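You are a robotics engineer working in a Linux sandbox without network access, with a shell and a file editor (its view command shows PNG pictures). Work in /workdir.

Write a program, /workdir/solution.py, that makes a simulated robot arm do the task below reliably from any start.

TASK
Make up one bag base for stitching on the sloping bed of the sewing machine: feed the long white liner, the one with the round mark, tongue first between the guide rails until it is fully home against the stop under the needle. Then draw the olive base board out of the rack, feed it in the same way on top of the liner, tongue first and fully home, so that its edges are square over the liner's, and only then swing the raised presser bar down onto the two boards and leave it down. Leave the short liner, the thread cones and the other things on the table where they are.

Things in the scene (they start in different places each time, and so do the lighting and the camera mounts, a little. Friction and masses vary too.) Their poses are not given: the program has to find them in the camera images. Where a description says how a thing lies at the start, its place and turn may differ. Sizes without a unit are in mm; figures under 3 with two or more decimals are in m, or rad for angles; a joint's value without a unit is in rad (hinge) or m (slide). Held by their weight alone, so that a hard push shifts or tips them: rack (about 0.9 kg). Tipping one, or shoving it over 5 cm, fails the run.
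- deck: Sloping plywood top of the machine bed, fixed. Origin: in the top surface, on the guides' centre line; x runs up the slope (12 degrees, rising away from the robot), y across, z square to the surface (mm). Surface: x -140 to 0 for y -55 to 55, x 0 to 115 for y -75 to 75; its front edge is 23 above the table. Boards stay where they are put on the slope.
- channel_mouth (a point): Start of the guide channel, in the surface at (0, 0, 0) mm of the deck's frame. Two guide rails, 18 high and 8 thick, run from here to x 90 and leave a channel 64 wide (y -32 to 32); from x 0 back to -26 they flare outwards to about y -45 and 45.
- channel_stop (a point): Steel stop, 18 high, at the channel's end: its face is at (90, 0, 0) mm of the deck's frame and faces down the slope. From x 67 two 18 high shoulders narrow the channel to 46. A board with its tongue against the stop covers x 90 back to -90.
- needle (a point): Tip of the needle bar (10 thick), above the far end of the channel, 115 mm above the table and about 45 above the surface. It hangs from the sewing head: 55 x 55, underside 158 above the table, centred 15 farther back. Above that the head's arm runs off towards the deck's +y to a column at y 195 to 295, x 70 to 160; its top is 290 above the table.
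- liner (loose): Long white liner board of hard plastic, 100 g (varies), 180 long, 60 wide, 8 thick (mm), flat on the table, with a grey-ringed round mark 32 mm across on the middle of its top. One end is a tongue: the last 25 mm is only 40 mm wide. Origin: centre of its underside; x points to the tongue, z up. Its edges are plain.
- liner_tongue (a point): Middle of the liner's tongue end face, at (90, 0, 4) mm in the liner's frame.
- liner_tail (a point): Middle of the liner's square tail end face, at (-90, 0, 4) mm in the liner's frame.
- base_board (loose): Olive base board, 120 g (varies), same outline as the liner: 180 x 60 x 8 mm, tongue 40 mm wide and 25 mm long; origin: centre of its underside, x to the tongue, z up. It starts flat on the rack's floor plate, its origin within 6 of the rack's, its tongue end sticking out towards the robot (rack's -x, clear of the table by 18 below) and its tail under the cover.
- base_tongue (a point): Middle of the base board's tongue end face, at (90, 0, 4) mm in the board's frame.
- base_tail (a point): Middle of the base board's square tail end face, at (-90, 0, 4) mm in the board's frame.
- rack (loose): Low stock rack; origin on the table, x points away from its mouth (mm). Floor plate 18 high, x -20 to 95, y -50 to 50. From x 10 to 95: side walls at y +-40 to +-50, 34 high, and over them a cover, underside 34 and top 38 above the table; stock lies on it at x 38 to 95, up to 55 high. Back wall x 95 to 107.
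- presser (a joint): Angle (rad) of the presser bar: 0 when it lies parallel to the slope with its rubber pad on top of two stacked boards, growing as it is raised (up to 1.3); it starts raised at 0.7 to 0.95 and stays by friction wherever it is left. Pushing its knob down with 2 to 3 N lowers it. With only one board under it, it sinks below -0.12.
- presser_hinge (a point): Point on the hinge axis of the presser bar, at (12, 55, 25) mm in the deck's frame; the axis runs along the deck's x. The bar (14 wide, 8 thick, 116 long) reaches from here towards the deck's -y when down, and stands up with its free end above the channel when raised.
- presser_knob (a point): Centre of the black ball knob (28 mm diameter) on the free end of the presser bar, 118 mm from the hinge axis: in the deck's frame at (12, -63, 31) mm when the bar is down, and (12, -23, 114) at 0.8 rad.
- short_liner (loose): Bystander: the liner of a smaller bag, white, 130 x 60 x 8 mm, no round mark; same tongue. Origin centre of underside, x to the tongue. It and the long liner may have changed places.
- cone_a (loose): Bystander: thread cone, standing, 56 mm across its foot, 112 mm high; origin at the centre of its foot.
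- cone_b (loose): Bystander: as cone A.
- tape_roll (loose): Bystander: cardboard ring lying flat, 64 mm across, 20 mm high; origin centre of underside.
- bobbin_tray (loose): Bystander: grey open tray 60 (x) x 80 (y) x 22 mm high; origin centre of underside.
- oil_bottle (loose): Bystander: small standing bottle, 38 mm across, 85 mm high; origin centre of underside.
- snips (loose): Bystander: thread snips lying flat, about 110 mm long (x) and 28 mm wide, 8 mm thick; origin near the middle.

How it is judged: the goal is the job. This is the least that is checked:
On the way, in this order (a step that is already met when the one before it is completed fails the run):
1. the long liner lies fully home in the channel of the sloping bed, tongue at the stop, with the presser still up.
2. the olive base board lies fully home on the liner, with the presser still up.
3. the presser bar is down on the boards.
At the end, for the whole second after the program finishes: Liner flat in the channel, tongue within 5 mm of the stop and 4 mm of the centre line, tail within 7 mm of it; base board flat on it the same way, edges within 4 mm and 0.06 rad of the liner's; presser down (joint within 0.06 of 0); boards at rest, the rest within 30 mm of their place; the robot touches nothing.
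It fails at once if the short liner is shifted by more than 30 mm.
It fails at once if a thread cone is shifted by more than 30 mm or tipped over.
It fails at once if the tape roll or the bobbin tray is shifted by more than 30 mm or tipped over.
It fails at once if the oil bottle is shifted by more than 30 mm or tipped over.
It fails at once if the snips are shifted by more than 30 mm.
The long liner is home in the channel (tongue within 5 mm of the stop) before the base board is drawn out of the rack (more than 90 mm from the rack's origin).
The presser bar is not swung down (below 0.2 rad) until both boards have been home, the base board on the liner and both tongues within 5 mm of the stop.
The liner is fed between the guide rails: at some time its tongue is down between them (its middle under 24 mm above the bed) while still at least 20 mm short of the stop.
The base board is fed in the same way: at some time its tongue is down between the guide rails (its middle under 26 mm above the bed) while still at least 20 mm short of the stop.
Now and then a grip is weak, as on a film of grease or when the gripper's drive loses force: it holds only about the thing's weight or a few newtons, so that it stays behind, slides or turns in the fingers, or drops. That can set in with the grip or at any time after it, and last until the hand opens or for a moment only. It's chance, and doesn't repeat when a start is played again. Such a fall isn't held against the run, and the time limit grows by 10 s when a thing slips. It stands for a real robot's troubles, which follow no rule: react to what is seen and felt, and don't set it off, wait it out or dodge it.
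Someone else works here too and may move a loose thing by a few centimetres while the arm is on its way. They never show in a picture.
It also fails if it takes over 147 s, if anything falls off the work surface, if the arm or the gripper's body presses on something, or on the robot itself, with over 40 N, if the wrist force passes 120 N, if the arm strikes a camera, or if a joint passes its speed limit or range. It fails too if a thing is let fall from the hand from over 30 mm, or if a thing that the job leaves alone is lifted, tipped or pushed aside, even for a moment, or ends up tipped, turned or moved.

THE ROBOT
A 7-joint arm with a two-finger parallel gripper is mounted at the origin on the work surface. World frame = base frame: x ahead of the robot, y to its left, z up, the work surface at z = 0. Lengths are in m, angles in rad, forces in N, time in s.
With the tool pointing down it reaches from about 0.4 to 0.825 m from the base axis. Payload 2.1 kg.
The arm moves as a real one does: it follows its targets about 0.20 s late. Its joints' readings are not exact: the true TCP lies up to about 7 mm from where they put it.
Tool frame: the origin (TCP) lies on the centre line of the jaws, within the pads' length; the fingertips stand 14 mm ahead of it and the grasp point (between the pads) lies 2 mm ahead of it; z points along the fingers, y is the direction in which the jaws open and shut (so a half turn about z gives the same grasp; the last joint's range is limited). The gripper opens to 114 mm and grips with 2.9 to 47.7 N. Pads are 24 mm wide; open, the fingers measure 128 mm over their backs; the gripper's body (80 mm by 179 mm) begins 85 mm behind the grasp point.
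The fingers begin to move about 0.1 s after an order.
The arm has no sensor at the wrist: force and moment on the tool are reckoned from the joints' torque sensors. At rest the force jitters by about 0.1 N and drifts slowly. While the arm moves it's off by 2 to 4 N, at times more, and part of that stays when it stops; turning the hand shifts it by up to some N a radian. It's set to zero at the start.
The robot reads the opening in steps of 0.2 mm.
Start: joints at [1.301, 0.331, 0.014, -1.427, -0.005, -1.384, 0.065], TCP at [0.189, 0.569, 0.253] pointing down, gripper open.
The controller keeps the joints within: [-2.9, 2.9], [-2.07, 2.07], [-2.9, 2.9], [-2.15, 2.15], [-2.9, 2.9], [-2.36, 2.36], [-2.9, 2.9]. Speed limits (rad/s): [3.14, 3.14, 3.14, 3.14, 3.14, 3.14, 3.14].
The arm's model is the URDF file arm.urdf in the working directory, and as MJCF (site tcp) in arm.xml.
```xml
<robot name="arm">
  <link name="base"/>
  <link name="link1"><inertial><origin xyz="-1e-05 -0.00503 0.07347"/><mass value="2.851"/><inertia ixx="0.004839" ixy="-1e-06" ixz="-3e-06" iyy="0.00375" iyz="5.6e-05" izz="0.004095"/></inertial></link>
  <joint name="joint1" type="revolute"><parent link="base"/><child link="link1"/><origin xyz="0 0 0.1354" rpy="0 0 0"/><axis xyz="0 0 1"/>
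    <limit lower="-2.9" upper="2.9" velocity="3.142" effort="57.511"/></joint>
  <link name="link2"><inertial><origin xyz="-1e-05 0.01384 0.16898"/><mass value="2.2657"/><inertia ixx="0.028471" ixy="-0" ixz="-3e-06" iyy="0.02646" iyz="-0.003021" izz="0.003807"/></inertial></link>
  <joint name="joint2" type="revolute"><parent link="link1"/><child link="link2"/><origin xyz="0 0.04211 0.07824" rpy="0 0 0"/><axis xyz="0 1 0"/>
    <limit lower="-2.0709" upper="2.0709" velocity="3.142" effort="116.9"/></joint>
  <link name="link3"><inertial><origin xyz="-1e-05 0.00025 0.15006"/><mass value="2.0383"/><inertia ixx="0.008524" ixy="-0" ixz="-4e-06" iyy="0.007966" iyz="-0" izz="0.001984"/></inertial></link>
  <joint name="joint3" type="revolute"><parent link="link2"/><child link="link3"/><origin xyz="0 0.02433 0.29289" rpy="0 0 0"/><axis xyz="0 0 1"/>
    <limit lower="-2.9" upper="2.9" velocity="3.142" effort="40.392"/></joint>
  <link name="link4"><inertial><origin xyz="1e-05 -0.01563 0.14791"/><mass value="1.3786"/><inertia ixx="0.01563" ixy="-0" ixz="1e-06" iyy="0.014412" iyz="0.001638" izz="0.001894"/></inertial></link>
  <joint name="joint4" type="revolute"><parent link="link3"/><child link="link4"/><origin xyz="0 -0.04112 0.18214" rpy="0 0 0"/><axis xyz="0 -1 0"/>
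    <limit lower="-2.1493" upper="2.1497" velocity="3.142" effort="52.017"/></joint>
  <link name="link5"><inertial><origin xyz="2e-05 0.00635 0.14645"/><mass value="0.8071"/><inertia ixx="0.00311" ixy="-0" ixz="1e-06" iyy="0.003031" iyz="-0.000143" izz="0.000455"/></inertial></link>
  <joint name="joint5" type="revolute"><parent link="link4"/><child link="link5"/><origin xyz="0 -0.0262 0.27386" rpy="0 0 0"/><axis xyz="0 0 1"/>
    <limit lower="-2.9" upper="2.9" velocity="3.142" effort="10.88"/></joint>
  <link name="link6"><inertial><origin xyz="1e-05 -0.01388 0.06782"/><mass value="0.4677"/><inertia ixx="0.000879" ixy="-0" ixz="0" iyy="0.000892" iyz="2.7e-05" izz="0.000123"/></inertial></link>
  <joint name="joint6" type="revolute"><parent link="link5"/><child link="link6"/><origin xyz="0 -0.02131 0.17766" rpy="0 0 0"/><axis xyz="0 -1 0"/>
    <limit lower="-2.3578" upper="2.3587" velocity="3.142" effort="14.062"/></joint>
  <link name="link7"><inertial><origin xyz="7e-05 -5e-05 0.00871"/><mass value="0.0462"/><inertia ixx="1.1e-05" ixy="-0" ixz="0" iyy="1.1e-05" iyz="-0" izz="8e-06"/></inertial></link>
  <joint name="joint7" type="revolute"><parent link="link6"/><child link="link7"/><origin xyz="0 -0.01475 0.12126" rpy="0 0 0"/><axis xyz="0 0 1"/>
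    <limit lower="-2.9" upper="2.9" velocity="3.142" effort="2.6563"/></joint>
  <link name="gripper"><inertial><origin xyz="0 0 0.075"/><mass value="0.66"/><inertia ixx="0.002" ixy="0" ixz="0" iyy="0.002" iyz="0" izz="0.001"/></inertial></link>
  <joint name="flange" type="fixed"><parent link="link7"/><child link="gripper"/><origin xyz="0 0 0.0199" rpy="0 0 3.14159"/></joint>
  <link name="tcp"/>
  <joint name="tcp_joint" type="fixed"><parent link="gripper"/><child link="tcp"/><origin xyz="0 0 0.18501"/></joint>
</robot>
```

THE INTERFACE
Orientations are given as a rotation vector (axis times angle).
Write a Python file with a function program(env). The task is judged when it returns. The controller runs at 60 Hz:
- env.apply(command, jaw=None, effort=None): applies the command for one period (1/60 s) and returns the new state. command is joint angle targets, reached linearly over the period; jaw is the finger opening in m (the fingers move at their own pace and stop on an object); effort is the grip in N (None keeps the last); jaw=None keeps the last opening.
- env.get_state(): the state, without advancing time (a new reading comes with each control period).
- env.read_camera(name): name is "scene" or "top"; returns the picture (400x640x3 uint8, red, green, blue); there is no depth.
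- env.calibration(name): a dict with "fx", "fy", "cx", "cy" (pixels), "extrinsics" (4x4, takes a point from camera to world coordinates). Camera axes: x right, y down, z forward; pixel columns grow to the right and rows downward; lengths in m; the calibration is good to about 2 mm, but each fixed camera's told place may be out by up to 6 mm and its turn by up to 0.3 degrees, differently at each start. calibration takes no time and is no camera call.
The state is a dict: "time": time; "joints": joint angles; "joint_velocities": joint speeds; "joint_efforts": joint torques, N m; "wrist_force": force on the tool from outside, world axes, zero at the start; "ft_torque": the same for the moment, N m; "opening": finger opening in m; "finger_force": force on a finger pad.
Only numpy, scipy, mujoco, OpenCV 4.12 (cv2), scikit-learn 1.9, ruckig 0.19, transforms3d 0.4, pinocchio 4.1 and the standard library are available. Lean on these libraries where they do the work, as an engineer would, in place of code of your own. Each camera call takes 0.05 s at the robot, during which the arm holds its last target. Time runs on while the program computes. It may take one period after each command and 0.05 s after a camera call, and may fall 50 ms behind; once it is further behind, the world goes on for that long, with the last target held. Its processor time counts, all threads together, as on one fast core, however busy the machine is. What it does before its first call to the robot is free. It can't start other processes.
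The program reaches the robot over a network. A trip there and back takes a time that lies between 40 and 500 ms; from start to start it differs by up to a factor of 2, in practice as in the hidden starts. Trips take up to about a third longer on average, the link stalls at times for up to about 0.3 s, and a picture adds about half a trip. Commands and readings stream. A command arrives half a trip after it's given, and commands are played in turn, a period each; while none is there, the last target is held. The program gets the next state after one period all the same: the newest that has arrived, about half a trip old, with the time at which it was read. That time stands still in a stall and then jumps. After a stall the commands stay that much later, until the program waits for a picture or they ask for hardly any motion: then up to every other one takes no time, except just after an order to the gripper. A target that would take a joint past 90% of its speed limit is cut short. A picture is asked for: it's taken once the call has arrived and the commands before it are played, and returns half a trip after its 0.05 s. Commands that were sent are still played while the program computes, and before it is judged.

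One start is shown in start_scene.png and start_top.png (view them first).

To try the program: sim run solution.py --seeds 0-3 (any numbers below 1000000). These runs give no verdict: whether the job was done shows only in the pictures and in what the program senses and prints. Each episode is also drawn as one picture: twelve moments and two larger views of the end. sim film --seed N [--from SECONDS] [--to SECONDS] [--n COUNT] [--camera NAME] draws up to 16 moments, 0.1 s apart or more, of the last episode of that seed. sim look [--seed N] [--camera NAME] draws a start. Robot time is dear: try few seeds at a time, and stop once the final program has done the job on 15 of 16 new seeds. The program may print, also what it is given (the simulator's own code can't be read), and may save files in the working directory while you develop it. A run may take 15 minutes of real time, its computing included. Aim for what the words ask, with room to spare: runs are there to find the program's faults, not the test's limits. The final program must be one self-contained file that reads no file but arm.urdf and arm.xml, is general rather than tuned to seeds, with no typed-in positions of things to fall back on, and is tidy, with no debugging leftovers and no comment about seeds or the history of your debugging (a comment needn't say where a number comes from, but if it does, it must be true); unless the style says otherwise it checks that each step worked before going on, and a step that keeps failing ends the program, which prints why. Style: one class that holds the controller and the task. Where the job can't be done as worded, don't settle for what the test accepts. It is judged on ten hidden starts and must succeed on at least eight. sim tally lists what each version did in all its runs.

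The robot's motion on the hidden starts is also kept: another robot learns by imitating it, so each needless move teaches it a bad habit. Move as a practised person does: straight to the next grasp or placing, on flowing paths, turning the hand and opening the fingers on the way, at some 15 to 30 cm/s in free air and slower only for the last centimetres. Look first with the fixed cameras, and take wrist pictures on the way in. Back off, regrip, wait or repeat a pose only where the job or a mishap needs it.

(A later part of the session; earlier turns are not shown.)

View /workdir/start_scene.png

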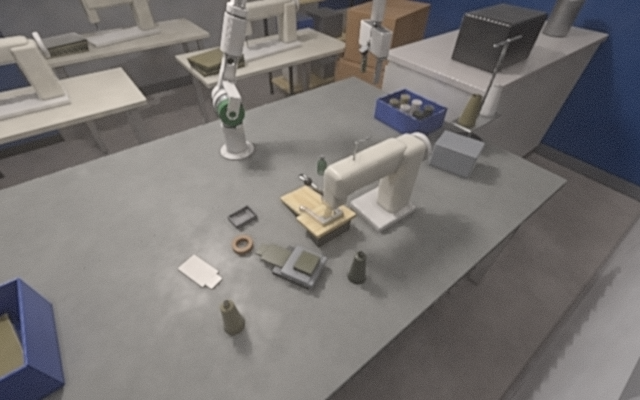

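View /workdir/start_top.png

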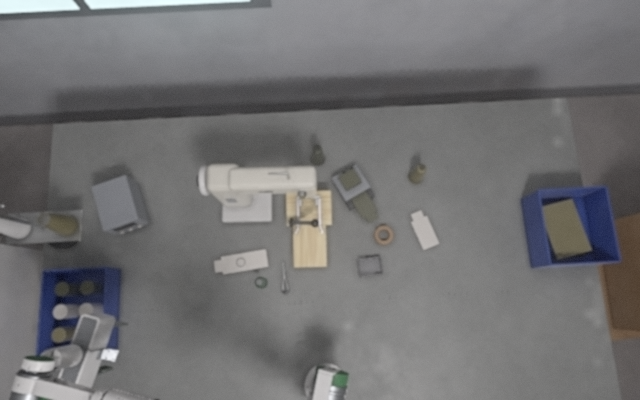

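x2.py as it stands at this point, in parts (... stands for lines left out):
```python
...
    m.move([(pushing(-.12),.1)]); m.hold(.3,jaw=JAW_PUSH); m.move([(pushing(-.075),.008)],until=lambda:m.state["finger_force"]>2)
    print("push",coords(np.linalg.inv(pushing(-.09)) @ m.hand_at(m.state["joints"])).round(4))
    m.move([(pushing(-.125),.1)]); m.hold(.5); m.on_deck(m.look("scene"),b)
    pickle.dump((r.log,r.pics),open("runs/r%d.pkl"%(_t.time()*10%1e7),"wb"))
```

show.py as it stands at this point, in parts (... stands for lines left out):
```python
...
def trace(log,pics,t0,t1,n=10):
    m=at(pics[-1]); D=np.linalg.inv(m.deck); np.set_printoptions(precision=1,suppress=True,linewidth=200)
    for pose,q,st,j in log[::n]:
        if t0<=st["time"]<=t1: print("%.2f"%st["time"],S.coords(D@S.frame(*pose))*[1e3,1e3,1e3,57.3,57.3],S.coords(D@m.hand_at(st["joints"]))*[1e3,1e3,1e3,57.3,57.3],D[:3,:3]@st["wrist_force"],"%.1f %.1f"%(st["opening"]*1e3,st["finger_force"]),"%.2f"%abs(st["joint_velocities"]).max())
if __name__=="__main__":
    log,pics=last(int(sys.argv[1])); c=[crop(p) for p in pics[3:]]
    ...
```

```bash
cd /workdir; cat > solution.py <<'E'
"""Make up one bag base: feed the liner, feed the base board onto it, lower the presser.

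Poses are 4x4 frames. The hand's frame has its origin between the fingertips, z towards the
wrist and y along the jaws; x points to the tongue of a held board, which keeps the bracket on
the gripper's back away from the machine. A "grasp" is the place along a board's x where it is held.

The cameras give places to within about a centimetre. Touch supplies the rest: the table gives the
height, the guide rails the channel's line and the stop its end.
"""
from collections import deque
from itertools import product
from types import SimpleNamespace

import cv2
import mujoco
import numpy as np
from scipy.optimize import least_squares
from scipy.signal import fftconvolve
from scipy.spatial.transform import Rotation

RATE = 60
ATTEMPTS = 4

# Arm and hand
TIP = 0.014                         # fingertips ahead of the TCP
WRIST = 0.340                       # wrist centre behind the fingertips
SHOULDER = np.array([0, 0, 0.2136])
MIN_SPAN = 0.451                    # least shoulder-to-wrist distance inside the elbow's range
MAX_TWIST = 2.87
HALF_PAD = 0.012
FAST, BRISK, FEED, SLOW, CREEP, TOUCH = 0.28, 0.16, 0.08, 0.05, 0.013, 0.008
TURN_RATE, TILT_RATE = 1.7, 0.6
JAW_CLEAR, JAW_LOOSE, JAW_PUSH, JAW_PRESS = 0.088, 0.076, 0.040, 0.010
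GRIP, PINCH = 40.0, 12.0
TRAVEL_Z = 0.125                    # over the cones and the bottle

# Boards, rack and machine
HALF_LENGTH, WIDTH, THICK = 0.090, 0.060, 0.008
BOARD = [(-90, -30), (65, -30), (65, -20), (90, -20), (90, 20), (65, 20), (65, 30), (-90, 30)]
DECK = [(-140, -55), (0, -55), (0, -75), (115, -75), (115, 75), (0, 75), (0, 55), (-140, 55)]
SLOPE = np.radians(12)
DECK_Z = 0.023 + 0.140 * np.sin(SLOPE)
STOP_X = 0.090
HOME_TAIL_X = STOP_X - 2 * HALF_LENGTH
HAND_LIMIT_X = -0.048               # further up the bed the gripper's body nears the raised knob
RACK_FLOOR, RACK_LIP, RACK_GAP = 0.018, 0.020, 0.008
HINGE = np.array([0.012, 0.055, 0.025])
KNOB_RADIUS = 0.014
PRESSER_UP = (0.7, 0.95)
TAIL_GRASP, RACK_GRASP = -0.064, 0.016

# Boxes as (low corner, high corner): the machine's in its level frame, the hand's in its own
HEAD = ((0.068, -0.030, 0.155), (0.132, 0.030, 0.290))
MACHINE_ARM = ((0.068, -0.030, 0.215), (0.140, 0.300, 0.290))
COLUMN = ((0.062, 0.190, 0.0), (0.165, 0.300, 0.290))
PRESSER = ((-0.030, -0.050, 0.0), (0.025, 0.070, 0.190))
HAND_BODY = ((-0.032, -0.090, 0.097), (0.032, 0.090, 0.200))
BRACKET = ((-0.065, -0.025, 0.085), (0.0, 0.025, 0.150))

# Searching the pictures
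WORKSPACE_X, WORKSPACE_EXTENT = 0.54, (0.30, 0.64)
ANY_YAW = np.arange(-np.pi, np.pi, 0.09)
NEAR_YAW = np.arange(-0.54, 0.55, 0.09)
WHOLE, TONGUE_HALF, TAIL_END = (-1, 1), (0, 1), (-1, -0.03)     # stretches of a board's x


def frame(x=0.0, y=0.0, z=0.0, yaw=0.0, pitch=0.0, roll=0.0):
    """Frame turned by yaw about z, with its x axis raised by pitch, then rolled about that axis."""
    pose = np.eye(4)
    pose[:3, :3] = Rotation.from_euler("ZYX", [yaw, -pitch, roll]).as_matrix()
    pose[:3, 3] = x, y, z
    return pose


def coords(pose):
    """The x, y, z, yaw, pitch and roll of a frame."""
    return np.array([*pose[:3, 3], np.arctan2(pose[1, 0], pose[0, 0]), np.arcsin(pose[2, 0]),
                     np.arctan2(pose[2, 1], pose[2, 2])])


def relative(origin, pose):
    return coords(np.linalg.inv(origin) @ pose)


def transform(pose, points):
    return np.asarray(points) @ pose[:3, :3].T + pose[:3, 3]


def corners(box):
    return np.array(list(product(*zip(*box))))


def distance_to_boxes(points, boxes):
    return min(np.linalg.norm(points - np.clip(points, *box), axis=1).min(initial=1.0) for box in boxes)


def outline(polygon_mm, spacing=0.005):
    """Points along an anticlockwise polygon, and their outward normals."""
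    polygon = np.c_[np.array(polygon_mm) / 1000, np.zeros(len(polygon_mm))]
    points, normals = [], []
    for a, b in zip(polygon, np.roll(polygon, -1, axis=0)):
        length = np.linalg.norm(b - a)
        along = (b - a) / length
        for s in np.linspace(0.004, length - 0.004, max(1, int(length / spacing))):
            points.append(a + s * along)
            normals.append([along[1], -along[0], 0])
    return np.array(points), np.array(normals)


def sample(image, pixels):
    grid = pixels.reshape(len(pixels), -1, 2).astype(np.float32)
    return cv2.remap(image, grid, None, cv2.INTER_CUBIC, borderMode=cv2.BORDER_REPLICATE).reshape(pixels.shape[:-1])


class BagBaseMaker:
    """Controller and task. A step that goes wrong raises RuntimeError, and `make_home` tries again."""

    def __init__(self, env):
        self.model = mujoco.MjModel.from_xml_path("arm.xml")
        self.data = mujoco.MjData(self.model)
        self.edge = outline(BOARD)
        self.env = env
        self.cameras = {name: dict(env.calibration(name)) for name in ("top", "scene")}
        for camera in self.cameras.values():
            camera["extrinsics"] = np.array(camera["extrinsics"], float)
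        self.state = env.get_state()
        self.joints = np.array(self.state["joints"], float)     # commanded
        self.z_error, self.height_known = 0.0, False            # height by the joints minus true height
        self.pose = coords(self.hand_at(self.joints))           # commanded
        self.trail = deque(maxlen=round(0.9 * RATE))            # the latest commanded positions
        self.lookout = frame(*self.pose)                        # from here the arm hides nothing
        self.exit = []                                          # legs that take the hand clear, still to run
        self.deck = self.rack = self.free_spot = self.cones = None
        self.liner = SimpleNamespace(name="liner", channel="white", on_wood="white", floor=0.0,
                                     place="table", pose=None, grasp=TAIL_GRASP, sighted=False)
        self.base = SimpleNamespace(name="base board", channel="olive", on_wood="drab", floor=THICK,
                                    place="rack", pose=None, grasp=RACK_GRASP, sighted=False)

    # ---------------------------------------------------------------- kinematics

    def hand_at(self, joints):
        self.data.qpos[:] = joints
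        mujoco.mj_kinematics(self.model, self.data)
        hand = np.eye(4)
        hand[:3, :3] = self.data.site_xmat[0].reshape(3, 3) * [1, -1, -1]
        hand[:3, 3] = self.data.site_xpos[0] - TIP * hand[:3, 2] - [0, 0, self.z_error]
        return hand

    @property
    def hand(self):
        """The hand's frame as last measured."""
        return self.hand_at(self.state["joints"])

    def converge(self, joints, goal, locked):
        """Newton steps towards a hand frame with one joint held."""
        free = np.arange(7) != locked
        jacobian = np.zeros((6, 7))
        for _ in range(20):
            hand = self.hand_at(joints)
            error = np.r_[goal[:3, 3] - hand[:3, 3] + TIP * (hand[:3, 2] - goal[:3, 2]),
                          Rotation.from_matrix(goal[:3, :3] @ hand[:3, :3].T).as_rotvec()]
            if np.abs(error).max() < 2e-5:
                break
            mujoco.mj_comPos(self.model, self.data)
            mujoco.mj_jacSite(self.model, self.data, jacobian[:3], jacobian[3:], 0)
            step = np.linalg.solve(jacobian[:, free], error)
            joints[free] += step / max(1.0, np.abs(step).max() / 0.4)
        return joints

    @staticmethod
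    def twist(pose):
        """About what the last joint reads at these coordinates with the elbow upright."""
        return np.arctan2(pose[1], pose[0]) - pose[3] + 0.07

    def solve(self, pose):
        """Joints for hand coordinates; the elbow swings out where the last joint runs short."""
        twist, goal = self.twist(pose), frame(*pose)
        swing = -np.sign(twist) * 1.1 * max(0.0, abs(twist) - 2.45) ** 2
        joints = self.joints.copy()
        joints[[0, 2, 6]] = twist + pose[3] - 0.8 * swing, swing, twist + 0.5 * swing
        joints = self.converge(joints, goal, locked=2)
        if abs(joints[6]) > MAX_TWIST:
            joints[6] = np.sign(joints[6]) * MAX_TWIST
            joints = self.converge(joints, goal, locked=6)
        return joints

    def unwound(self, hand):
        """Coordinates of a hand frame, with the yaw that suits the last joint's range."""
        pose = coords(hand)
        pose[3] += 2 * np.pi * np.floor((self.twist(pose) + 3.03) / (2 * np.pi))
        return pose

    def reachable(self, hand, margin=0.0):
        return np.linalg.norm(transform(hand, [0, 0, WRIST + self.z_error]) - SHOULDER) >= MIN_SPAN + margin

    def leaning(self, pivot, offset):
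        """The hand at an offset from a pivot, leant forward about it as far as reach demands."""
        low, high = 0.0, 0.6
        if self.reachable(pivot @ offset):
            return pivot @ offset
        while high - low > 0.002:
            middle = (low + high) / 2
            low, high = (low, middle) if self.reachable(pivot @ frame(pitch=-middle) @ offset) else (middle, high)
        return pivot @ frame(pitch=-high) @ offset

    # ---------------------------------------------------------------- motion

    def hold(self, seconds, jaw=None, effort=None, until=None):
        for _ in range(round(seconds * RATE)):
            self.trail.append(self.pose[:3])
            self.state = self.env.apply(self.joints, jaw=jaw, effort=effort)
            if until and until():
                return True
        return False

    def move(self, legs, jaw=None, until=None, blend=0.35):
        """Flow through (hand frame or coordinates, speed) legs. True if `until` cut it short."""
        poses, times = [self.pose], [0.0]
        for goal, speed in legs:
            if goal.shape == (4, 4):
                goal = coords(goal)
                goal[3] += 2 * np.pi * np.round((poses[-1][3] - goal[3]) / (2 * np.pi))
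            change = goal - poses[-1]
            turn = max(abs(change[3]), abs(self.twist(goal) - self.twist(poses[-1])))
            times.append(times[-1] + max(np.linalg.norm(change[:3]) / speed, turn / TURN_RATE,
                                         np.linalg.norm(change[4:]) / TILT_RATE, 1e-3))
            poses.append(goal)
        window = np.hanning(round(blend * RATE) + 2)[1:-1, None]
        ticks = np.arange(2 - len(window), times[-1] * RATE + len(window)) / RATE
        path = np.column_stack([np.interp(ticks, times, column) for column in np.transpose(poses)])
        for pose in fftconvolve(path, window / window.sum(), mode="valid", axes=0):
            self.pose, self.joints = pose, self.solve(pose)
            if self.hold(1 / RATE, jaw, until=until):
                return True
        return False

    @property
    def machine(self):
        """Level frame on the table under the deck's origin."""
        x, y, _, yaw, *_ = coords(self.deck)
        return frame(x, y, 0, yaw)

    def clearance(self, hands, grasp=None):
        """For each hand frame, the distance from the machine to the hand and to a board it holds."""
        points = [corners(HAND_BODY), corners(BRACKET), [[0, -0.05, 0], [0, 0.05, 0], [0.032, 0, 0.1]]]
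        if grasp is not None:
            points.append(self.edge[0][::3] - [grasp, 0, 0])
        points, to_machine = np.vstack(points), np.linalg.inv(self.machine)
        return [distance_to_boxes(transform(to_machine @ hand, points), (HEAD, MACHINE_ARM, COLUMN, PRESSER))
                for hand in hands]

    def route(self, start, goal, grasp=None):
        """Legs between two raised hand frames, bowed away from the machine as far as needed."""
        a, b, away = coords(start), self.unwound(goal), -self.machine[:3, 0]
        a[3] += 2 * np.pi * np.round((self.pose[3] - a[3]) / (2 * np.pi))
        options = []
        for bow, lead in product((0, 0.03, 0.06, 0.10, 0.15), (0, 0.8, -0.8)):
            path = []
            for t in np.linspace(0, 1, 17):
                pose = a + t * (b - a)
                pose[:3] += 4 * t * (1 - t) * bow * away
                pose[3] += lead * t * (1 - t) * (b[3] - a[3])
                hand = frame(*pose)
                while 0 < t < 1 and not self.reachable(hand, 0.005):
                    pose[:3] += [*(0.002 * pose[:2] / np.linalg.norm(pose[:2])), 0.001]
                    hand[:3, 3] = pose[:3]
                path.append((pose, hand))
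            gaps = self.clearance([hand for _, hand in path], grasp)
            options.append((min(gaps), path))
            if min(gaps) >= min(0.025, gaps[0] - 0.003, gaps[-1] - 0.003):
                break
        return [(pose, FAST) for pose, _ in max(options, key=lambda option: option[0])[1]]

    @staticmethod
    def raised(hand, height=TRAVEL_Z):
        """The upright hand at travel height over a hand frame."""
        x, y, z, yaw, *_ = coords(hand)
        return frame(x, y, max(z, height), yaw)

    def travel(self, goal, jaw=None):
        """Leave wherever the hand is and go, empty, to a raised hand frame."""
        legs, self.exit = self.exit, []
        self.move(legs + self.route(legs[-1][0] if legs else frame(*self.pose), goal), jaw=jaw, blend=0.45)

    def plan_exit(self):
        """Have the next travel begin by rising clear."""
        here = frame(*self.pose)
        if self.pose[2] < TRAVEL_Z - 0.01:
            self.exit = [(here @ frame(z=0.025), BRISK), (self.raised(here @ frame(z=0.045)), FAST)]

    # ---------------------------------------------------------------- vision

    def project(self, name, points):
        camera = self.cameras[name]
        local = (np.asarray(points) - camera["extrinsics"][:3, 3]) @ camera["extrinsics"][:3, :3]
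        return local[..., :2] / local[..., 2:] * [camera["fx"], camera["fy"]] + [camera["cx"], camera["cy"]]

    def hidden(self, name, joints):
        """Mask of the pixels covered by the robot at these joints, the machine and the raised presser."""
        mask = np.zeros((400, 640), np.uint8)
        hand = self.hand_at(joints)
        solids = [transform(hand, corners(box)) for box in (HAND_BODY, BRACKET)]
        for side in np.array([-1, 1]) * (self.state["opening"] / 2 + 0.004):
            solids.append(transform(hand, corners(((-0.015, side - 0.007, 0), (0.015, side + 0.007, 0.1)))))
        if self.deck is not None:
            solids += [transform(self.machine, corners(box)) for box in (HEAD, MACHINE_ARM, COLUMN)]
            bar = [HINGE, *map(self.knob, PRESSER_UP)]
            solids.append(transform(self.deck, np.vstack([corners((end - 0.011, end + 0.011)) for end in bar])))
        for solid in solids:
            cv2.fillConvexPoly(mask, cv2.convexHull(np.rint(self.project(name, solid)).astype(np.int32)), 1)
        origins, axes = self.data.xpos, self.data.xmat.reshape(-1, 3, 3)[:, :, 1]
        bones = [(origins[body], origins[body + 1], 0.042) for body in range(1, 8)]
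        bones += [(origins[body], origins[body] + 0.08 * axes[body], 0.05) for body in (4, 6)]
        camera = self.cameras[name]
        for a, b, radius in bones:
            depth = ((a + b) / 2 - camera["extrinsics"][:3, 3]) @ camera["extrinsics"][:3, 2]
            ends = np.rint(self.project(name, [a, b])).astype(int).tolist()
            cv2.line(mask, *ends, 1, round(2 * radius * camera["fx"] / depth))
        return mask.astype(np.float32)

    def visible_share(self, name, points, joints):
        return np.mean(sample(self.hidden(name, joints), self.project(name, points)) < 0.5)

    def look(self, name):
        """A picture, balanced on the table's grey, as channels in each of which one thing stands out."""
        image = cv2.GaussianBlur(self.env.read_camera(name).astype(np.float32), (0, 0), 0.6)
        self.state = self.env.get_state()
        image *= 120 / np.median(image[130:330:4, 160:480:4].reshape(-1, 3), axis=0)
        red, green, blue = cv2.split(image)
        yellow = (red + green) / 2 - blue
        return SimpleNamespace(name=name, hidden=self.hidden(name, self.state["joints"]), grey=(red + green + blue) / 3,
                               yellow=yellow, white=blue / 3, drab=0.5 * green - 0.7 * red,
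                               olive=cv2.GaussianBlur(2 * yellow - 2.6 * (red - green), (0, 0), 0.9))

    def silhouette(self, name, shape, pose, top, bottom):
        """Outline of a slab as seen: at `bottom` where its side faces the camera, else at `top`."""
        points, normals = shape
        eye = transform(np.linalg.inv(pose), self.cameras[name]["extrinsics"][:3, 3])
        facing = np.sum((eye - points) * normals, axis=1) > 0
        return points + np.outer(np.where(facing, bottom, top), [0, 0, 1]), normals

    def search(self, view, channel, shape, plane, extent, yaws, cell=0.004):
        """The x, y and yaw in a plane at which an outline best matches the picture's edges."""
        points, normals = shape[0][::2], shape[1][::2]
        rim = int(np.linalg.norm(points, axis=1).max() / cell) + 2
        xs, ys = (cell * np.arange(-round(half / cell) - rim, round(half / cell) + rim + 1) for half in extent)
        grid = np.stack([*np.meshgrid(xs, ys), np.zeros((len(ys), len(xs)))], axis=-1)
        pixels = self.project(view.name, transform(plane, grid))
        gy, gx = np.gradient(cv2.GaussianBlur(sample(getattr(view, channel), pixels), (0, 0), 0.7))
        weight = (sample(view.hidden, pixels) < 0.5) / np.sqrt(gx ** 2 + gy ** 2 + 4.0)
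        gx, gy = gx * weight, gy * weight
        rows, columns = len(ys) - 2 * rim, len(xs) - 2 * rim
        sides = [(normal, (normals == normal).all(axis=1)) for normal in np.unique(normals, axis=0)]
        best = (-np.inf,)
        for yaw in yaws:
            turn = frame(yaw=yaw)
            cells = np.rint(transform(turn, points)[:, :2] / cell).astype(int) + rim
            total = np.zeros((rows, columns), np.float32)
            for normal, side in sides:
                nx, ny, _ = transform(turn, normal).tolist()
                response = nx * gx + ny * gy
                for i, j in cells[side]:
                    total -= response[j:j + rows, i:i + columns]
            j, i = np.unravel_index(total.argmax(), total.shape)
            best = max(best, (total[j, i], xs[i + rim], ys[j + rim], yaw))
        return best[1:]

    def fit(self, view, channel, shape, place, guess):
        """Refine the parameters of `place` until the outline lies on the picture's edges.

        Returns them with their quality: the share of the visible outline that found its edge."""
        points, normals = shape
        image, guess = getattr(view, channel), np.array(guess, float)
        for reach in (3.0, 2.5):
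            pose = place(guess)
            pixels = self.project(view.name, transform(pose, points))
            along = self.project(view.name, transform(pose, points + 0.001 * np.cross([0, 0, 1], normals))) - pixels
            out = along[:, ::-1] * [-1, 1] / np.linalg.norm(along, axis=1, keepdims=True)
            offsets = np.arange(-reach, reach + 0.01, 0.125)
            lines = pixels[:, None] + offsets[:, None] * out[:, None]
            drop = sample(image, lines - out[:, None]) - sample(image, lines + out[:, None])
            peak, contrast = drop.argmax(axis=1), drop.max(axis=1)
            visible = sample(view.hidden, pixels) < 0.5
            good = visible & (peak > 0) & (peak < len(offsets) - 1) & (contrast > 2.0)
            if good.sum() < 8:
                return guess, 0.0
            edges = pixels + offsets[peak, None] * out

            def misfit(step):
                gaps = self.project(view.name, transform(place(guess + step), points[good])) - edges[good]
                return np.r_[np.sum(gaps * out[good], axis=1), 50 * step[:2]]

            result = least_squares(misfit, np.zeros(len(guess)), loss="soft_l1", f_scale=0.7, ftol=1e-4)
            guess = guess + result.x
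        return guess, np.sum(np.abs(result.fun[:good.sum()]) < 1.2) / visible.sum()

    def stretch(self, part):
        keep = (self.edge[0][:, 0] > part[0]) & (self.edge[0][:, 0] < part[1])
        return self.edge[0][keep], self.edge[1][keep]

    def find(self, view, channel, plane, extent, yaws=None, part=WHOLE):
        """A board lying in a plane, within `extent` of its origin: (pose, quality).

        Without `yaws` the board is known to lie along the plane's x."""
        shape = self.stretch(part)
        bottom = THICK if channel == "white" else 0.002     # shaded sides have colour, but little brightness
        guess = self.search(view, channel, shape, plane @ frame(z=(THICK + bottom) / 2), extent,
                            [0] if yaws is None else yaws)

        def place(p):
            return plane @ frame(p[0], p[1], 0, *p[2:])

        shape = self.silhouette(view.name, shape, place(guess), THICK, bottom)
        found, quality = self.fit(view, channel, shape, place, guess[:2] if yaws is None else guess)
        return place(found), quality

    def find_deck(self, view, plane, extent, yaws):
        """The x, y and yaw of the plywood bed, by its yellow outline."""
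        points, normals = outline(DECK)
        shape = points + 0.001 * normals, normals
        x, y, yaw = self.search(view, "yellow", shape, plane, extent, yaws)
        guess = coords(plane @ frame(x, y, 0, yaw))[[0, 1, 3]]

        def place(p):
            return frame(p[0], p[1], DECK_Z, p[2], SLOPE)

        shape = self.silhouette(view.name, shape, place(guess), 0, -0.010)
        found, quality = self.fit(view, "yellow", shape, place, guess)
        if quality < 0.4:
            raise RuntimeError(f"the {view.name} camera does not show the machine's bed")
        return found

    def find_cones(self, views):
        """Points at a cone's top height under which both cameras show something darker than the table."""
        xs, ys = (np.arange(-half, half, 0.006) for half in WORKSPACE_EXTENT)
        grid = np.stack([*np.meshgrid(xs + WORKSPACE_X, ys), np.zeros((len(ys), len(xs)))], axis=-1)
        solid = np.ones(grid.shape[:2], bool)
        for view in views:
            darker = 1 - view.white / cv2.medianBlur((3 * view.white).clip(1, 255).astype(np.uint8), 61) * 3
            evidence = np.maximum(darker, view.yellow / 80)
            for z in (0.02, 0.05, 0.08, 0.095):
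                solid &= sample(evidence, self.project(view.name, grid + [0, 0, z])) > 0.2
        return grid[solid] + [0, 0, 0.105]

    def survey(self):
        """Find the bed in both cameras, bring the two into agreement, and find the boards and cones."""
        top, scene = self.look("top"), self.look("scene")
        by_top = self.find_deck(top, frame(WORKSPACE_X, 0, DECK_Z), (0.26, 0.45), np.arange(-0.6, 0.61, 0.06))
        self.deck = frame(*by_top[:2], DECK_Z, by_top[2], SLOPE)
        scene.hidden = self.hidden("scene", self.joints)
        by_scene = self.find_deck(scene, self.deck @ frame(z=-0.005), (0.032, 0.032), [0])
        x, y, _ = (by_top + by_scene) / 2
        self.deck = frame(x, y, DECK_Z, 0.75 * by_top[2] + 0.25 * by_scene[2], SLOPE)
        for view, seen in ((top, by_top), (scene, by_scene)):
            self.cameras[view.name]["extrinsics"][:2, 3] += [x, y] - seen[:2]
        top.hidden = self.hidden("top", self.joints)
        self.liner.pose, quality = self.find(top, "white", frame(WORKSPACE_X), WORKSPACE_EXTENT, ANY_YAW)
        if quality < 0.78:
            raise RuntimeError("the long liner is not to be seen")
        self.base.pose, quality = self.find(top, "olive", frame(WORKSPACE_X, 0, RACK_FLOOR), WORKSPACE_EXTENT,
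                                            np.pi + np.arange(-0.9, 0.91, 0.09), TONGUE_HALF)
        if quality < 0.55:
            raise RuntimeError("the base board is not to be seen")
        self.rack, self.free_spot = self.base.pose.copy(), self.liner.pose.copy()
        self.cones = self.find_cones((top, scene))

    def shift_world(self, forward=0.0, left=0.0):
        """Move the cameras and what they have located, so that they agree with the arm."""
        shift = self.machine[:3, :2] @ [forward, left]
        cameras = [camera["extrinsics"] for camera in self.cameras.values()]
        for pose in cameras + [self.deck, self.rack, self.free_spot, self.base.pose]:
            pose[:3, 3] += shift

    def tail_in_channel(self, view, board):
        """How far up the bed a board's tail lies, or None if the board is not in line with the channel."""
        points = transform(self.deck, self.stretch(TAIL_END)[0])
        if view.name == "scene" and self.visible_share("scene", points, self.joints) < 0.6:
            view = self.look("top")
        pose, quality = self.find(view, board.on_wood, self.deck @ frame(-0.020, 0, board.floor), (0.028, 0.008),
                                  part=TAIL_END)
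        middle = self.project(view.name, transform(pose, corners(((-0.08, -0.015, THICK), (-0.04, 0.015, THICK)))))
        olive = np.median(sample(view.olive, middle) / sample(view.grey, middle)) > 0.12
        if quality < 0.5 or (board is self.base and not olive):
            return None
        return relative(self.deck, pose)[0] - HALF_LENGTH

    def resting_pose(self, board, flat, scene):
        """Raise the ends of a board, seen by the top camera, along their rays until the scene camera agrees."""
        points, normals = self.edge[0] + [0, 0, THICK], self.edge[1]
        if np.mean(sample(scene.hidden, self.project("scene", transform(flat, points))) < 0.5) < 0.4:
            return flat
        ends = transform(flat, [[-HALF_LENGTH, 0, THICK], [HALF_LENGTH, 0, THICK]])
        rays = self.cameras["top"]["extrinsics"][:3, 3] - ends
        options = []
        for heights in product(np.arange(0, 0.09, 0.005), repeat=2):
            tail, tongue = ends + rays * (heights / rays[:, 2])[:, None]
            dx, dy, dz = tongue - tail
            pose = frame(*(tail + tongue) / 2, np.arctan2(dy, dx), np.arctan2(dz, np.hypot(dx, dy))) @ frame(z=-THICK)
            inner, outer = (sample(getattr(scene, board.channel), self.project("scene", transform(pose, points + side)))
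                            for side in (-0.005 * normals, 0.005 * normals))
            options.append((np.tanh((inner - outer) / 10).mean(), max(heights), pose))
        _, height, pose = max(options, key=lambda option: option[0])
        return flat if height < 0.011 else pose

    def half_drawn(self, pose):
        """The base board's pose if it still rests on the rack's floor plate, tipped over its lip, else None."""
        out, aside, _, yaw, *_ = relative(self.rack, pose)
        if abs(aside) > 0.025 or abs(yaw) > 0.35 or not -0.03 < out < HALF_LENGTH + RACK_LIP - 0.005:
            return None
        overhang = HALF_LENGTH - RACK_LIP + out
        tip = min(np.arcsin(RACK_FLOOR / overhang), np.arctan2(RACK_GAP, 2 * HALF_LENGTH - overhang))
        tip *= np.clip((out - RACK_LIP) / 0.008 + 0.5, 0, 1)
        return self.rack @ frame(out, aside, 0, yaw) @ frame(RACK_LIP - out, pitch=-tip) @ frame(out - RACK_LIP)

    def relocate(self, board):
        """Stand clear and find a board that has gone astray. Returns its tail's place if it is in the channel."""
        self.travel(self.lookout, jaw=JAW_CLEAR)
        top = self.look("top")
        tail = self.tail_in_channel(top, board)
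        if tail is not None:
            return tail
        flat, quality = self.find(top, board.channel, frame(WORKSPACE_X), WORKSPACE_EXTENT, ANY_YAW)
        sloping, on_bed = self.find(top, board.on_wood, self.deck @ frame(-0.08), (0.06, 0.05), ANY_YAW)
        if board is self.base:
            racked, in_rack = self.find(top, "olive", self.rack @ frame(0.04), (0.06, 0.02), NEAR_YAW, TONGUE_HALF)
            if in_rack > max(0.7, quality - 0.05) and self.half_drawn(racked) is not None:
                board.pose, board.place = self.half_drawn(racked), "half drawn"
                return None
        if max(quality, on_bed) < (0.72 if board is self.liner else 0.55):
            raise RuntimeError(f"the {board.name} is nowhere to be seen")
        if on_bed > quality:
            board.pose, board.place = sloping, "askew"
        else:
            board.pose = self.resting_pose(board, flat, self.look("scene"))
            board.place = "table" if board.pose is flat else "askew"
        return None

    @staticmethod
    def knob(angle):
        """Centre of the presser's knob in the deck's frame."""
        return HINGE + transform(frame(yaw=-np.pi / 2, pitch=angle), [0.118, 0, 0.006])

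    def presser_angle(self, view):
        """The angle along the knob's arc at which a dark ball shows best."""
        angles = np.arange(-0.2, 1.3, 0.02)
        centres = transform(self.deck, [self.knob(angle) for angle in angles])
        camera = self.cameras[view.name]["extrinsics"]
        ring = np.array([np.cos(t) * camera[:3, 0] + np.sin(t) * camera[:3, 1] for t in np.arange(12) * np.pi / 6])
        inside, outside = (np.log(sample(view.grey, self.project(view.name, centres[:, None] + r * ring)) + 20)
                           for r in (0.6 * KNOB_RADIUS, 1.4 * KNOB_RADIUS))
        return angles[np.sort(outside - inside, axis=1)[:, 1:8].mean(axis=1).argmax()]

    # ---------------------------------------------------------------- picking up

    def choose_grasp(self, board):
        """By the tail, which lets a board be fed in one go, unless the rack, reach or a cone forbids it."""
        if board.place in ("rack", "half drawn"):
            drawn = relative(self.rack, board.pose)[0] if board.place == "half drawn" else 0.0
            return np.clip(RACK_GRASP - drawn, TAIL_GRASP, RACK_GRASP)
        options = []
        for grasp in (TAIL_GRASP, -0.03, 0.0, 0.02) if board.place == "table" else (0.0, -0.03, 0.03, TAIL_GRASP):
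            hand = board.pose @ frame(grasp)
            cones = transform(np.linalg.inv(hand), self.cones)
            room = min(distance_to_boxes(cones, (HAND_BODY, BRACKET)), *self.clearance([hand]), 0.014)
            if self.reachable(hand, -0.005):
                options.append((room, -len(options), grasp))
        if not options:
            raise RuntimeError(f"the {board.name} lies too close to the arm's base")
        return max(options)[2]

    def viewpoint(self, board, part):
        """The hand frame nearest to the grasp, and the camera, for which enough of a board stays in view."""
        over = self.raised(board.pose @ frame(self.choose_grasp(board)))
        points = transform(board.pose, self.stretch(part)[0])
        options = []
        for radius in (0, 0.04, 0.08, 0.12):
            for angle in np.arange(8 if radius else 1) * np.pi / 4:
                hand = over @ frame(radius * np.cos(angle), radius * np.sin(angle))
                if radius == 0 or (self.reachable(hand) and self.clearance([hand])[0] > 0.02):
                    joints = self.solve(self.unwound(hand))
                    share, name = max((self.visible_share(name, points, joints), name) for name in ("scene", "top"))
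                    detour = radius + np.linalg.norm(hand[:3, 3] - self.pose[:3])
                    options.append((min(share, 0.6) - 0.5 * detour, share, hand, name))
            _, share, hand, name = max(options, key=lambda option: option[0])
            if share >= 0.6:
                break
        return hand, name

    def approach(self, board):
        """Go over a board and look again, as it may have been moved meanwhile. Returns the picture."""
        part = TONGUE_HALF if board.place in ("rack", "half drawn") else WHOLE
        hand, name = self.viewpoint(board, part)
        self.travel(hand, jaw=JAW_CLEAR)
        view = self.look(name)
        pose, quality = self.find(view, board.channel, board.pose, (0.06, 0.06), NEAR_YAW, part)
        if board.place == "half drawn":
            pose = self.half_drawn(pose)
        board.sighted = quality > 0.6 and pose is not None
        if board.place == "askew":
            board.sighted = True
        elif board.sighted:
            board.pose = pose
            if board.place == "rack":
                self.rack = pose.copy()
        return view

    def grip(self, board):
        """Come down around a board and close on it. The first time, feel for the table's height."""
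        if not board.sighted:
            self.approach(board)
        if not board.sighted:
            board.place = "unknown"
            raise RuntimeError(f"the {board.name} is not where it was")
        board.sighted, board.grasp = False, self.choose_grasp(board)
        hand = board.pose @ frame(board.grasp)
        legs = [(self.raised(hand), FAST), (hand @ frame(z=0.06), FAST), (hand @ frame(z=0.02), BRISK)]
        if self.height_known and board.place != "askew":
            self.move(legs + [(hand @ frame(z=0.0015), SLOW)])
        else:
            legs += [(hand @ frame(z=0.006), SLOW), (hand @ frame(z=-0.014), TOUCH)]
            if self.move(legs, until=lambda: self.state["finger_force"] > 0.5):
                height = relative(hand, self.hand)[2]
                if height > 0.0075 and board.place != "askew":
                    raise RuntimeError(f"the fingers came down on something beside the {board.name}")
                self.move([(hand @ frame(z=height + 0.001), SLOW)], blend=0.1)
                if not self.height_known:
                    self.z_error += height
                    self.pose = self.pose - [0, 0, height, 0, 0, 0]

        def firm():
            return self.state["finger_force"] > GRIP / 2 and abs(self.state["opening"] - WIDTH) < 0.003

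        self.hold(1.8, jaw=0.0, effort=GRIP, until=lambda: firm() or self.emptied())
        if not firm():
            raise RuntimeError(f"no firm grip on the {board.name}")
        self.height_known = True
        if board.place == "table":
            self.free_spot = board.pose.copy()

    def emptied(self):
        return self.state["opening"] < WIDTH - 0.008

    def slipping(self):
        return self.emptied() or self.state["finger_force"] < GRIP / 4

    def lift(self, board):
        """Legs that take a gripped board up to travel height."""
        if board.place not in ("rack", "half drawn"):
            hand = frame(*self.pose)
            return [(hand @ frame(z=0.015), BRISK), (self.raised(hand), FAST)]
        # The tongue goes up as far as the cover allows, to pass over things in front of the rack.
        drawn, aside, _, yaw, *_ = relative(self.rack, board.pose)
        legs = [(self.rack @ frame(drawn, aside, 0, yaw) @ frame(max(out - drawn, 0) - HALF_LENGTH, 0, 0.001, 0, pitch)
                 @ frame(HALF_LENGTH + board.grasp, 0, 0.0015), speed)
                for out, pitch, speed in ((0.002, 0.05, SLOW), (0.04, 0.07, BRISK), (0.10, 0.10, BRISK))]
        return legs + [(self.raised(legs[-1][0] @ frame(0.015)), FAST)]

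    def set_down(self, board):
        """Lay a badly held board where the liner lay, on an arc about its far end in case that hangs down."""
        here = frame(*self.pose)
        legs, spot = [], self.free_spot
        if np.linalg.norm(relative(spot @ frame(board.grasp), here)[[0, 1, 3]] * [1, 1, 0.1]) > 0.08:
            side, lever = (1 if board.grasp <= 0 else -1), HALF_LENGTH + abs(board.grasp)
            arc = [frame(side * (HALF_LENGTH - lever * np.cos(a)), 0, lever * np.sin(a) + 0.002)
                   for a in np.linspace(1.45, 0.25, 8)]
            spot = max((spot, spot @ frame(yaw=np.pi)), key=lambda spot: (
                all(self.reachable(spot @ hand) for hand in arc + [frame(board.grasp)]),
                min(0.02, *self.clearance([spot @ hand for hand in arc], board.grasp))))
            up = self.raised(here, 0.19)
            up[:3, 3] -= 0.025 * self.machine[:3, 0]
            legs = [(up, BRISK)] + self.route(up, self.raised(spot @ arc[0], 0.19), board.grasp)
            legs += [(spot @ hand, BRISK) for hand in arc]
        hand = spot @ frame(board.grasp)
        legs += [(hand @ frame(z=0.02), BRISK), (hand @ frame(z=0.003), SLOW)]
        dropped = self.move(legs, until=lambda: self.state["opening"] < WIDTH / 2)
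        board.pose, board.place = spot.copy(), "unknown" if dropped else "table"
        self.hold(0.2)
        self.hold(0.4, jaw=JAW_CLEAR)
        self.plan_exit()

    # ---------------------------------------------------------------- feeding

    def feeding(self, board, tongue_x, height):
        """The hand that holds a board's tongue at this place over the channel."""
        return self.leaning(self.deck @ frame(tongue_x, 0, board.floor + height),
                            frame(board.grasp - HALF_LENGTH, 0, 0.001))

    def bring(self, board):
        """Carry the gripped board to the channel's mouth, and see that it is still held as it should be."""
        origin, legs = frame(*self.pose), self.lift(board)
        over = self.leaning(self.deck @ frame(-0.035, 0, 0.08, pitch=-SLOPE), frame(board.grasp - HALF_LENGTH))
        legs += self.route(legs[-1][0], over, board.grasp) + [(self.feeding(board, -0.024, 0.028), BRISK)]
        from_rack, came_from, board.place = board.place == "rack", board.place, "hand"
        if self.move(legs, until=self.slipping, blend=0.45) or self.hold(0.3, until=self.slipping):
            moved = np.linalg.norm(relative(origin, self.hand)[:2])
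            if not self.hold(0.8, until=lambda: self.state["opening"] < WIDTH / 2) and self.pose[2] > 0.045:
                raise RuntimeError(f"the grip on the {board.name} gave way")
            if came_from == "table":
                board.place = "table" if moved < 0.03 else "unknown"
            else:
                board.place = "half drawn" if moved < 0.05 else "unknown"
            raise RuntimeError(f"the {board.name} slipped from the fingers")
        view = self.look("scene")
        expected = self.hand @ frame(-board.grasp, 0, -0.001)
        pose, quality = self.find(view, board.channel, expected, (0.032, 0.02))
        ahead, left, *_ = relative(expected, pose)
        if quality < (0.6 if board is self.liner else 0.4) or board.grasp - ahead > 0.050:
            raise RuntimeError(f"the {board.name} has turned or slid in the fingers")
        if board is self.liner:
            self.shift_world(left=-left)
        # After the half turn from the rack, an error of the cameras shows twice: in the grasp and here.
        error = np.clip(ahead / 2, -0.01, 0.01) if from_rack else 0.0
        self.shift_world(forward=-error)
        board.grasp += error - ahead

    def feed(self, board):
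        """Slide the held board between the rails, to the stop or as far as the hand may go, and let go.

        Returns where its tail lies if it still has to be pushed."""
        board.place = "unknown"
        end = HAND_LIMIT_X + HALF_LENGTH - board.grasp
        in_one_go = end >= STOP_X
        legs = [(self.feeding(board, -0.016, 0.018), BRISK), (self.feeding(board, -0.008, 0.003), FEED)]
        legs += [(self.feeding(board, x, 0.002), FEED) for x in np.linspace(0, min(end, STOP_X - 0.010), 6)]
        if in_one_go:
            self.feed_to_stop(board, legs)
        else:
            self.move(legs + [(self.feeding(board, end, 0.0), SLOW)], until=self.emptied)
        if self.emptied():
            raise RuntimeError(f"the {board.name} slipped from the fingers")
        self.hold(0.3, jaw=JAW_LOOSE)
        return None if in_one_go else end - 2 * HALF_LENGTH

    def feed_to_stop(self, board, legs):
        """Feed until the hand is held back. A rail that has pushed it aside shows the channel's true line."""
        uphill, rest = self.deck[:3, 0], self.state["wrist_force"]

        def blocked():
            behind = uphill @ (self.trail[0] - self.hand[:3, 3])
            return self.emptied() or (behind > 0.001 and uphill @ (rest - self.state["wrist_force"]) > 3.5)

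        for _ in range(ATTEMPTS):
            if not self.move(legs + [(self.feeding(board, STOP_X + 0.026, 0.001), CREEP)], until=blocked):
                return
            ahead, left, *_ = relative(frame(*self.pose), self.hand)
            tongue_x = relative(self.deck, self.hand)[0] + HALF_LENGTH - board.grasp
            left += np.clip(1.5 * left, -0.0015, 0.0015)
            self.deck = self.deck @ frame(0, left)
            self.move([(frame(*self.pose) @ frame(ahead + 0.001, left), FEED)], blend=0.2)
            self.hold(0.2)
            if self.emptied() or (tongue_x > STOP_X - 0.013 and abs(left) < 0.0055):
                return
            self.move([(self.feeding(board, tongue_x - 0.008, 0.002), SLOW)])
            self.hold(0.7)
            legs = []

    def pushing(self, board, tail_x):
        """The hand whose fingers bear on a board's tail at this place."""
        return self.leaning(self.deck @ frame(tail_x, 0, board.floor + THICK), frame(-HALF_PAD, 0, -0.0065))

    def push_home(self, board, tail_x):
        """Slip behind the board and push it with the fingertips. True if it met the stop."""
        here = relative(self.deck, frame(*self.pose))[0] + HALF_PAD
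        self.move([(self.pushing(board, x), BRISK) for x in np.linspace(here - 0.010, tail_x - 0.016, 6)])
        self.hold(0.2, jaw=JAW_PUSH)
        legs = [(self.pushing(board, x), FEED) for x in np.linspace(tail_x - 0.016, HOME_TAIL_X - 0.009, 6)]
        met = self.move(legs + [(self.pushing(board, HOME_TAIL_X + 0.024), CREEP)],
                        until=lambda: self.state["finger_force"] > 2.5)
        beyond = relative(self.pushing(board, HOME_TAIL_X), self.hand)[0]
        self.move([(self.pushing(board, HOME_TAIL_X + beyond - 0.006), FEED)], blend=0.2)
        self.hold(0.3, jaw=JAW_LOOSE)
        if met and abs(beyond) < 0.014:
            self.shift_world(forward=beyond)
            return True
        return False

    def pinching(self, tail_x):
        return self.leaning(self.deck @ frame(tail_x + 0.004 + 2 * HALF_PAD, 0, 0.002), frame(-HALF_PAD))

    def square(self, legs, tail_x):
        """Pinch the tail of whatever lies in the channel, which brings the edges in line, and let go."""
        self.move(legs + [(self.pinching(tail_x), FEED)])
        self.hold(0.1)
        self.hold(0.5, jaw=0.0, effort=PINCH)
        self.hold(0.3, jaw=JAW_LOOSE)

    # ---------------------------------------------------------------- the job

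    def load(self, board):
        """Take a board from where it lies and feed it. Returns where its tail is if it still has to be pushed."""
        if board.place == "askew":
            self.grip(board)
            self.move(self.lift(board))
            self.set_down(board)
            if board.place != "table":
                raise RuntimeError(f"the {board.name} slipped from the fingers")
        self.grip(board)
        self.bring(board)
        return self.feed(board)

    def make_home(self, board, move_on):
        """Get a board home. `move_on` goes to the next step's start and returns a picture to check it by."""
        tail_x = None
        for _ in range(ATTEMPTS):
            if tail_x is None and board.place == "unknown":
                tail_x = self.relocate(board)
            try:
                if tail_x is None:
                    tail_x = self.load(board)
                else:
                    self.travel(self.raised(self.pinching(tail_x)), jaw=JAW_CLEAR)
                    self.square([(self.pinching(tail_x) @ frame(z=0.03), BRISK)], tail_x)
                stopped = tail_x is None or self.push_home(board, tail_x)
                if stopped and board is self.base:
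                    self.square([], HOME_TAIL_X)
                self.plan_exit()
                tail_x = self.tail_in_channel(move_on(), board)
                if tail_x is not None and tail_x > HOME_TAIL_X - (0.008 if stopped else 0.003):
                    return
                print(f"The {board.name} is not home yet.")
                self.base.sighted = False
            except RuntimeError as mishap:
                print(f"Trying again: {mishap}.")
                tail_x = None
                if board.place == "hand":
                    self.set_down(board)
                else:
                    self.hold(0.4, jaw=JAW_CLEAR)
                    self.plan_exit()
        raise RuntimeError(f"the {board.name} would not go home in {ATTEMPTS} tries")

    def pressing(self, angle, above=0.0):
        """The hand with its fingertips on the knob, shifting as the ball rolls under them."""
        return self.deck @ frame(*(self.knob(angle) + [0, 0.006 * angle, KNOB_RADIUS + above]))

    def go_over_knob(self):
        """Rise from the boards to just over the raised knob, closing the fingers once they are clear."""
        self.exit = []
        ready = self.pressing(PRESSER_UP[1], 0.012)
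        legs = [(frame(*self.pose) @ frame(z=0.03), BRISK), (ready @ frame(-0.06), FAST), (ready, FAST)]
        clear = self.pose[2] + 0.035

        def close_when_clear():
            self.jaw = JAW_PRESS if self.pose[2] > clear else self.jaw

        self.move(legs, until=close_when_clear)
        return self.look("scene")

    def lower_presser(self):
        """Push the knob round its arc until the pad bears on the boards, and leave it there."""
        angle, legs = PRESSER_UP[1], []
        for _ in range(ATTEMPTS):
            legs += [(self.pressing(a), 0.11) for a in np.linspace(angle, 0.1, 12)]
            legs += [(self.pressing(0, 0.001), SLOW), (self.pressing(0, -0.012), TOUCH)]
            self.move(legs, until=lambda: self.state["finger_force"] > 3.0 and self.pose[2] < self.pressing(0.1)[2, 3])
            self.move([(self.pressing(0, 0.04), BRISK), (self.pressing(0, 0.07) @ frame(-0.07), FAST)])
            angle = self.presser_angle(self.look("scene"))
            if abs(angle) < 0.09:
                return
            print("The presser is not down yet.")
            angle = max(angle, 0) + 0.1
            legs = [(self.pressing(angle, 0.03) @ frame(-0.07), FAST), (self.pressing(angle, 0.03), FAST)]
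        raise RuntimeError(f"the presser would not stay down in {ATTEMPTS} tries")

    def run(self):
        self.survey()
        self.make_home(self.liner, lambda: self.approach(self.base))
        self.make_home(self.base, self.go_over_knob)
        self.lower_presser()
        print("Both boards are home and the presser is down.")


def program(env):
    try:
        BagBaseMaker(env).run()
    except RuntimeError as reason:
        print(f"Stopped: {reason}.")
E
python3 - <<'E'
s=open("/workdir/solution.py").read()
a=s.index("        clear = self.pose[2] + 0.035"); b=s.index('        return self.look("scene")\n\n    def lower')
s=s[:a]+"        self.move(legs, jaw=JAW_PRESS, jaw_above=self.pose[2] + 0.035)\n"+s[b:]
s=s.replace('''    def move(self, legs, jaw=None, until=None, blend=0.35):
        """Flow through (hand frame or coordinates, speed) legs. True if `until` cut it short."""''','''    def move(self, legs, jaw=None, jaw_above=-np.inf, until=None, blend=0.35):
        """Flow through (hand frame or coordinates, speed) legs. True if `until` cut it short.

        The fingers go to `jaw` on the way, once the hand is higher than `jaw_above`."""''')
s=s.replace("self.hold(1 / RATE, jaw, until=until)","self.hold(1 / RATE, jaw if pose[2] > jaw_above else None, until=until)")
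open("/workdir/solution.py","w").write(s)
E
cat > mkdev.sh <<'E'
#!/bin/bash
cat solution.py > dev.py
cat >> dev.py <<'P'


import pickle, time as _t
np.set_printoptions(precision=1,suppress=True,linewidth=200)
_K=np.array([1e3,1e3,1e3,57.3,57.3,57.3])
class _Rec:
    def __init__(s,env): s.e=env; s.log=[]; s.pics=[]; s.m=None; s.eff=None; s.jaw=None; s.step=""
    def calibration(s,n): return s.e.calibration(n)
    def get_state(s): return s.e.get_state()
    def read_camera(s,n):
        im=s.e.read_camera(n); st=s.e.get_state()
        s.pics.append(dict(name=n,im=im,state=st,z=s.m.z_error,deck=None if s.m.deck is None else s.m.deck.copy(),cams=pickle.loads(pickle.dumps(s.m.cameras))))
        return im
    def apply(s,q,jaw=None,effort=None):
        s.eff=effort or s.eff
        if jaw is not None: s.jaw=jaw
        if FAULT: jaw,effort=FAULT(s)
        st=s.e.apply(q,jaw=jaw,effort=effort); s.log.append((s.m.pose.copy(),q.copy(),st,jaw)); return st
FAULT=None
class _M(BagBaseMaker):
    def p(s,*a): print(" %.1f"%s.state["time"],*a)
    def find(s,v,ch,plane,*a,**k):
        p,q=super().find(v,ch,plane,*a,**k); s.p("pic",len(s.env.pics)-1,v.name,ch,(relative(plane,p)*_K)[[0,1,3]],"%.2f"%q); return p,q
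    def tail_in_channel(s,v,b):
        r=super().tail_in_channel(v,b); s.p("tail",r and round(r*1e3,1)); return r
    def presser_angle(s,v):
        r=super().presser_angle(v); s.p("presser %.2f"%r); return r
    def grip(s,b):
        s.env.step="grip"; super().grip(b); s.p("gripped",b.place,"%.0f z%.1f"%(b.grasp*1e3,s.z_error*1e3)); s.env.step="carry "+b.name; s.env.t0=len(s.env.log)
    def feed_to_stop(s,b,l):
        d=s.deck; super().feed_to_stop(b,l); s.p("stop at %.1f left %.1f"%((relative(s.deck,s.hand)[0]+.09-b.grasp)*1e3,relative(d,s.deck)[1]*1e3))
    def push_home(s,b,t):
        d=s.deck.copy(); r=super().push_home(b,t); s.p("push from %.0f"%(t*1e3),r,"%.1f"%(relative(d,s.deck)[0]*1e3)); return r
    def lower_presser(s):
        n=len(s.env.log); super().lower_presser(); L=s.env.log[n:]; i=int(np.argmax([l[2]["finger_force"] for l in L]))
        s.p("pressed %.1f N at"%L[i][2]["finger_force"],(relative(s.pressing(0),s.hand_at(L[i][2]["joints"]))*_K)[:3])
def program(env):
    r=_Rec(env); r.m=_M(r)
    try: r.m.run()
    except RuntimeError as e: print("Stopped:",e)
    finally:
        f="runs/r%d.pkl"%(_t.time()*10%1e7); print(f,"deck",(coords(r.m.deck)*_K)[[0,1,3]],"qmax",np.round(np.abs([l[1] for l in r.log]).max(0)[[3,6]]*100)); pickle.dump((r.log,r.pics),open(f,"wb"))
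P
[ -n "$1" ] && cat $1 >> dev.py; true
E
sed -i 's/S\.carry/S.transform/g; s/\*\[1e3,1e3,1e3,57.3,57.3\]/[:5]*[1e3,1e3,1e3,57.3,57.3]/g' show.py
cat > off.py <<'E'
from util import *
import solution as S, time, sys
class E:
    def __init__(s,d): s.d=d
    def calibration(s,n): return s.d[n+"_cal"]
    def get_state(s): return s.d["state"]
    def read_camera(s,n): return s.d[n][0]
ims=[]
for k in range(12):
    d=load(k); m=S.BagBaseMaker(E(d)); t=time.process_time(); m.survey(); t1=time.process_time()
    h,n=m.viewpoint(m.liner,S.WHOLE); g=m.choose_grasp(m.liner)
    print(k,"%.2f %.2f"%(t1-t,time.process_time()-t1),len(m.cones),g,n,S.relative(m.liner.pose@S.frame(g),h)[:2].round(3),round(S.distance_to_boxes(S.transform(np.linalg.inv(m.liner.pose@S.frame(-.064)),m.cones),(S.HAND_BODY,S.BRACKET)),3),m.clearance([m.liner.pose@S.frame(g)]))
    o=d["top"][0].copy()
    for u in m.project("top",m.cones): o[int(u[1]),int(u[0])]=255,0,0
    ims.append(cv2.resize(o[110:330,170:490],None,fx=1.5,fy=1.5))
save("a.png",np.vstack([np.hstack(ims[i:i+4]) for i in (0,4,8)]))
E
python3 off.py
```

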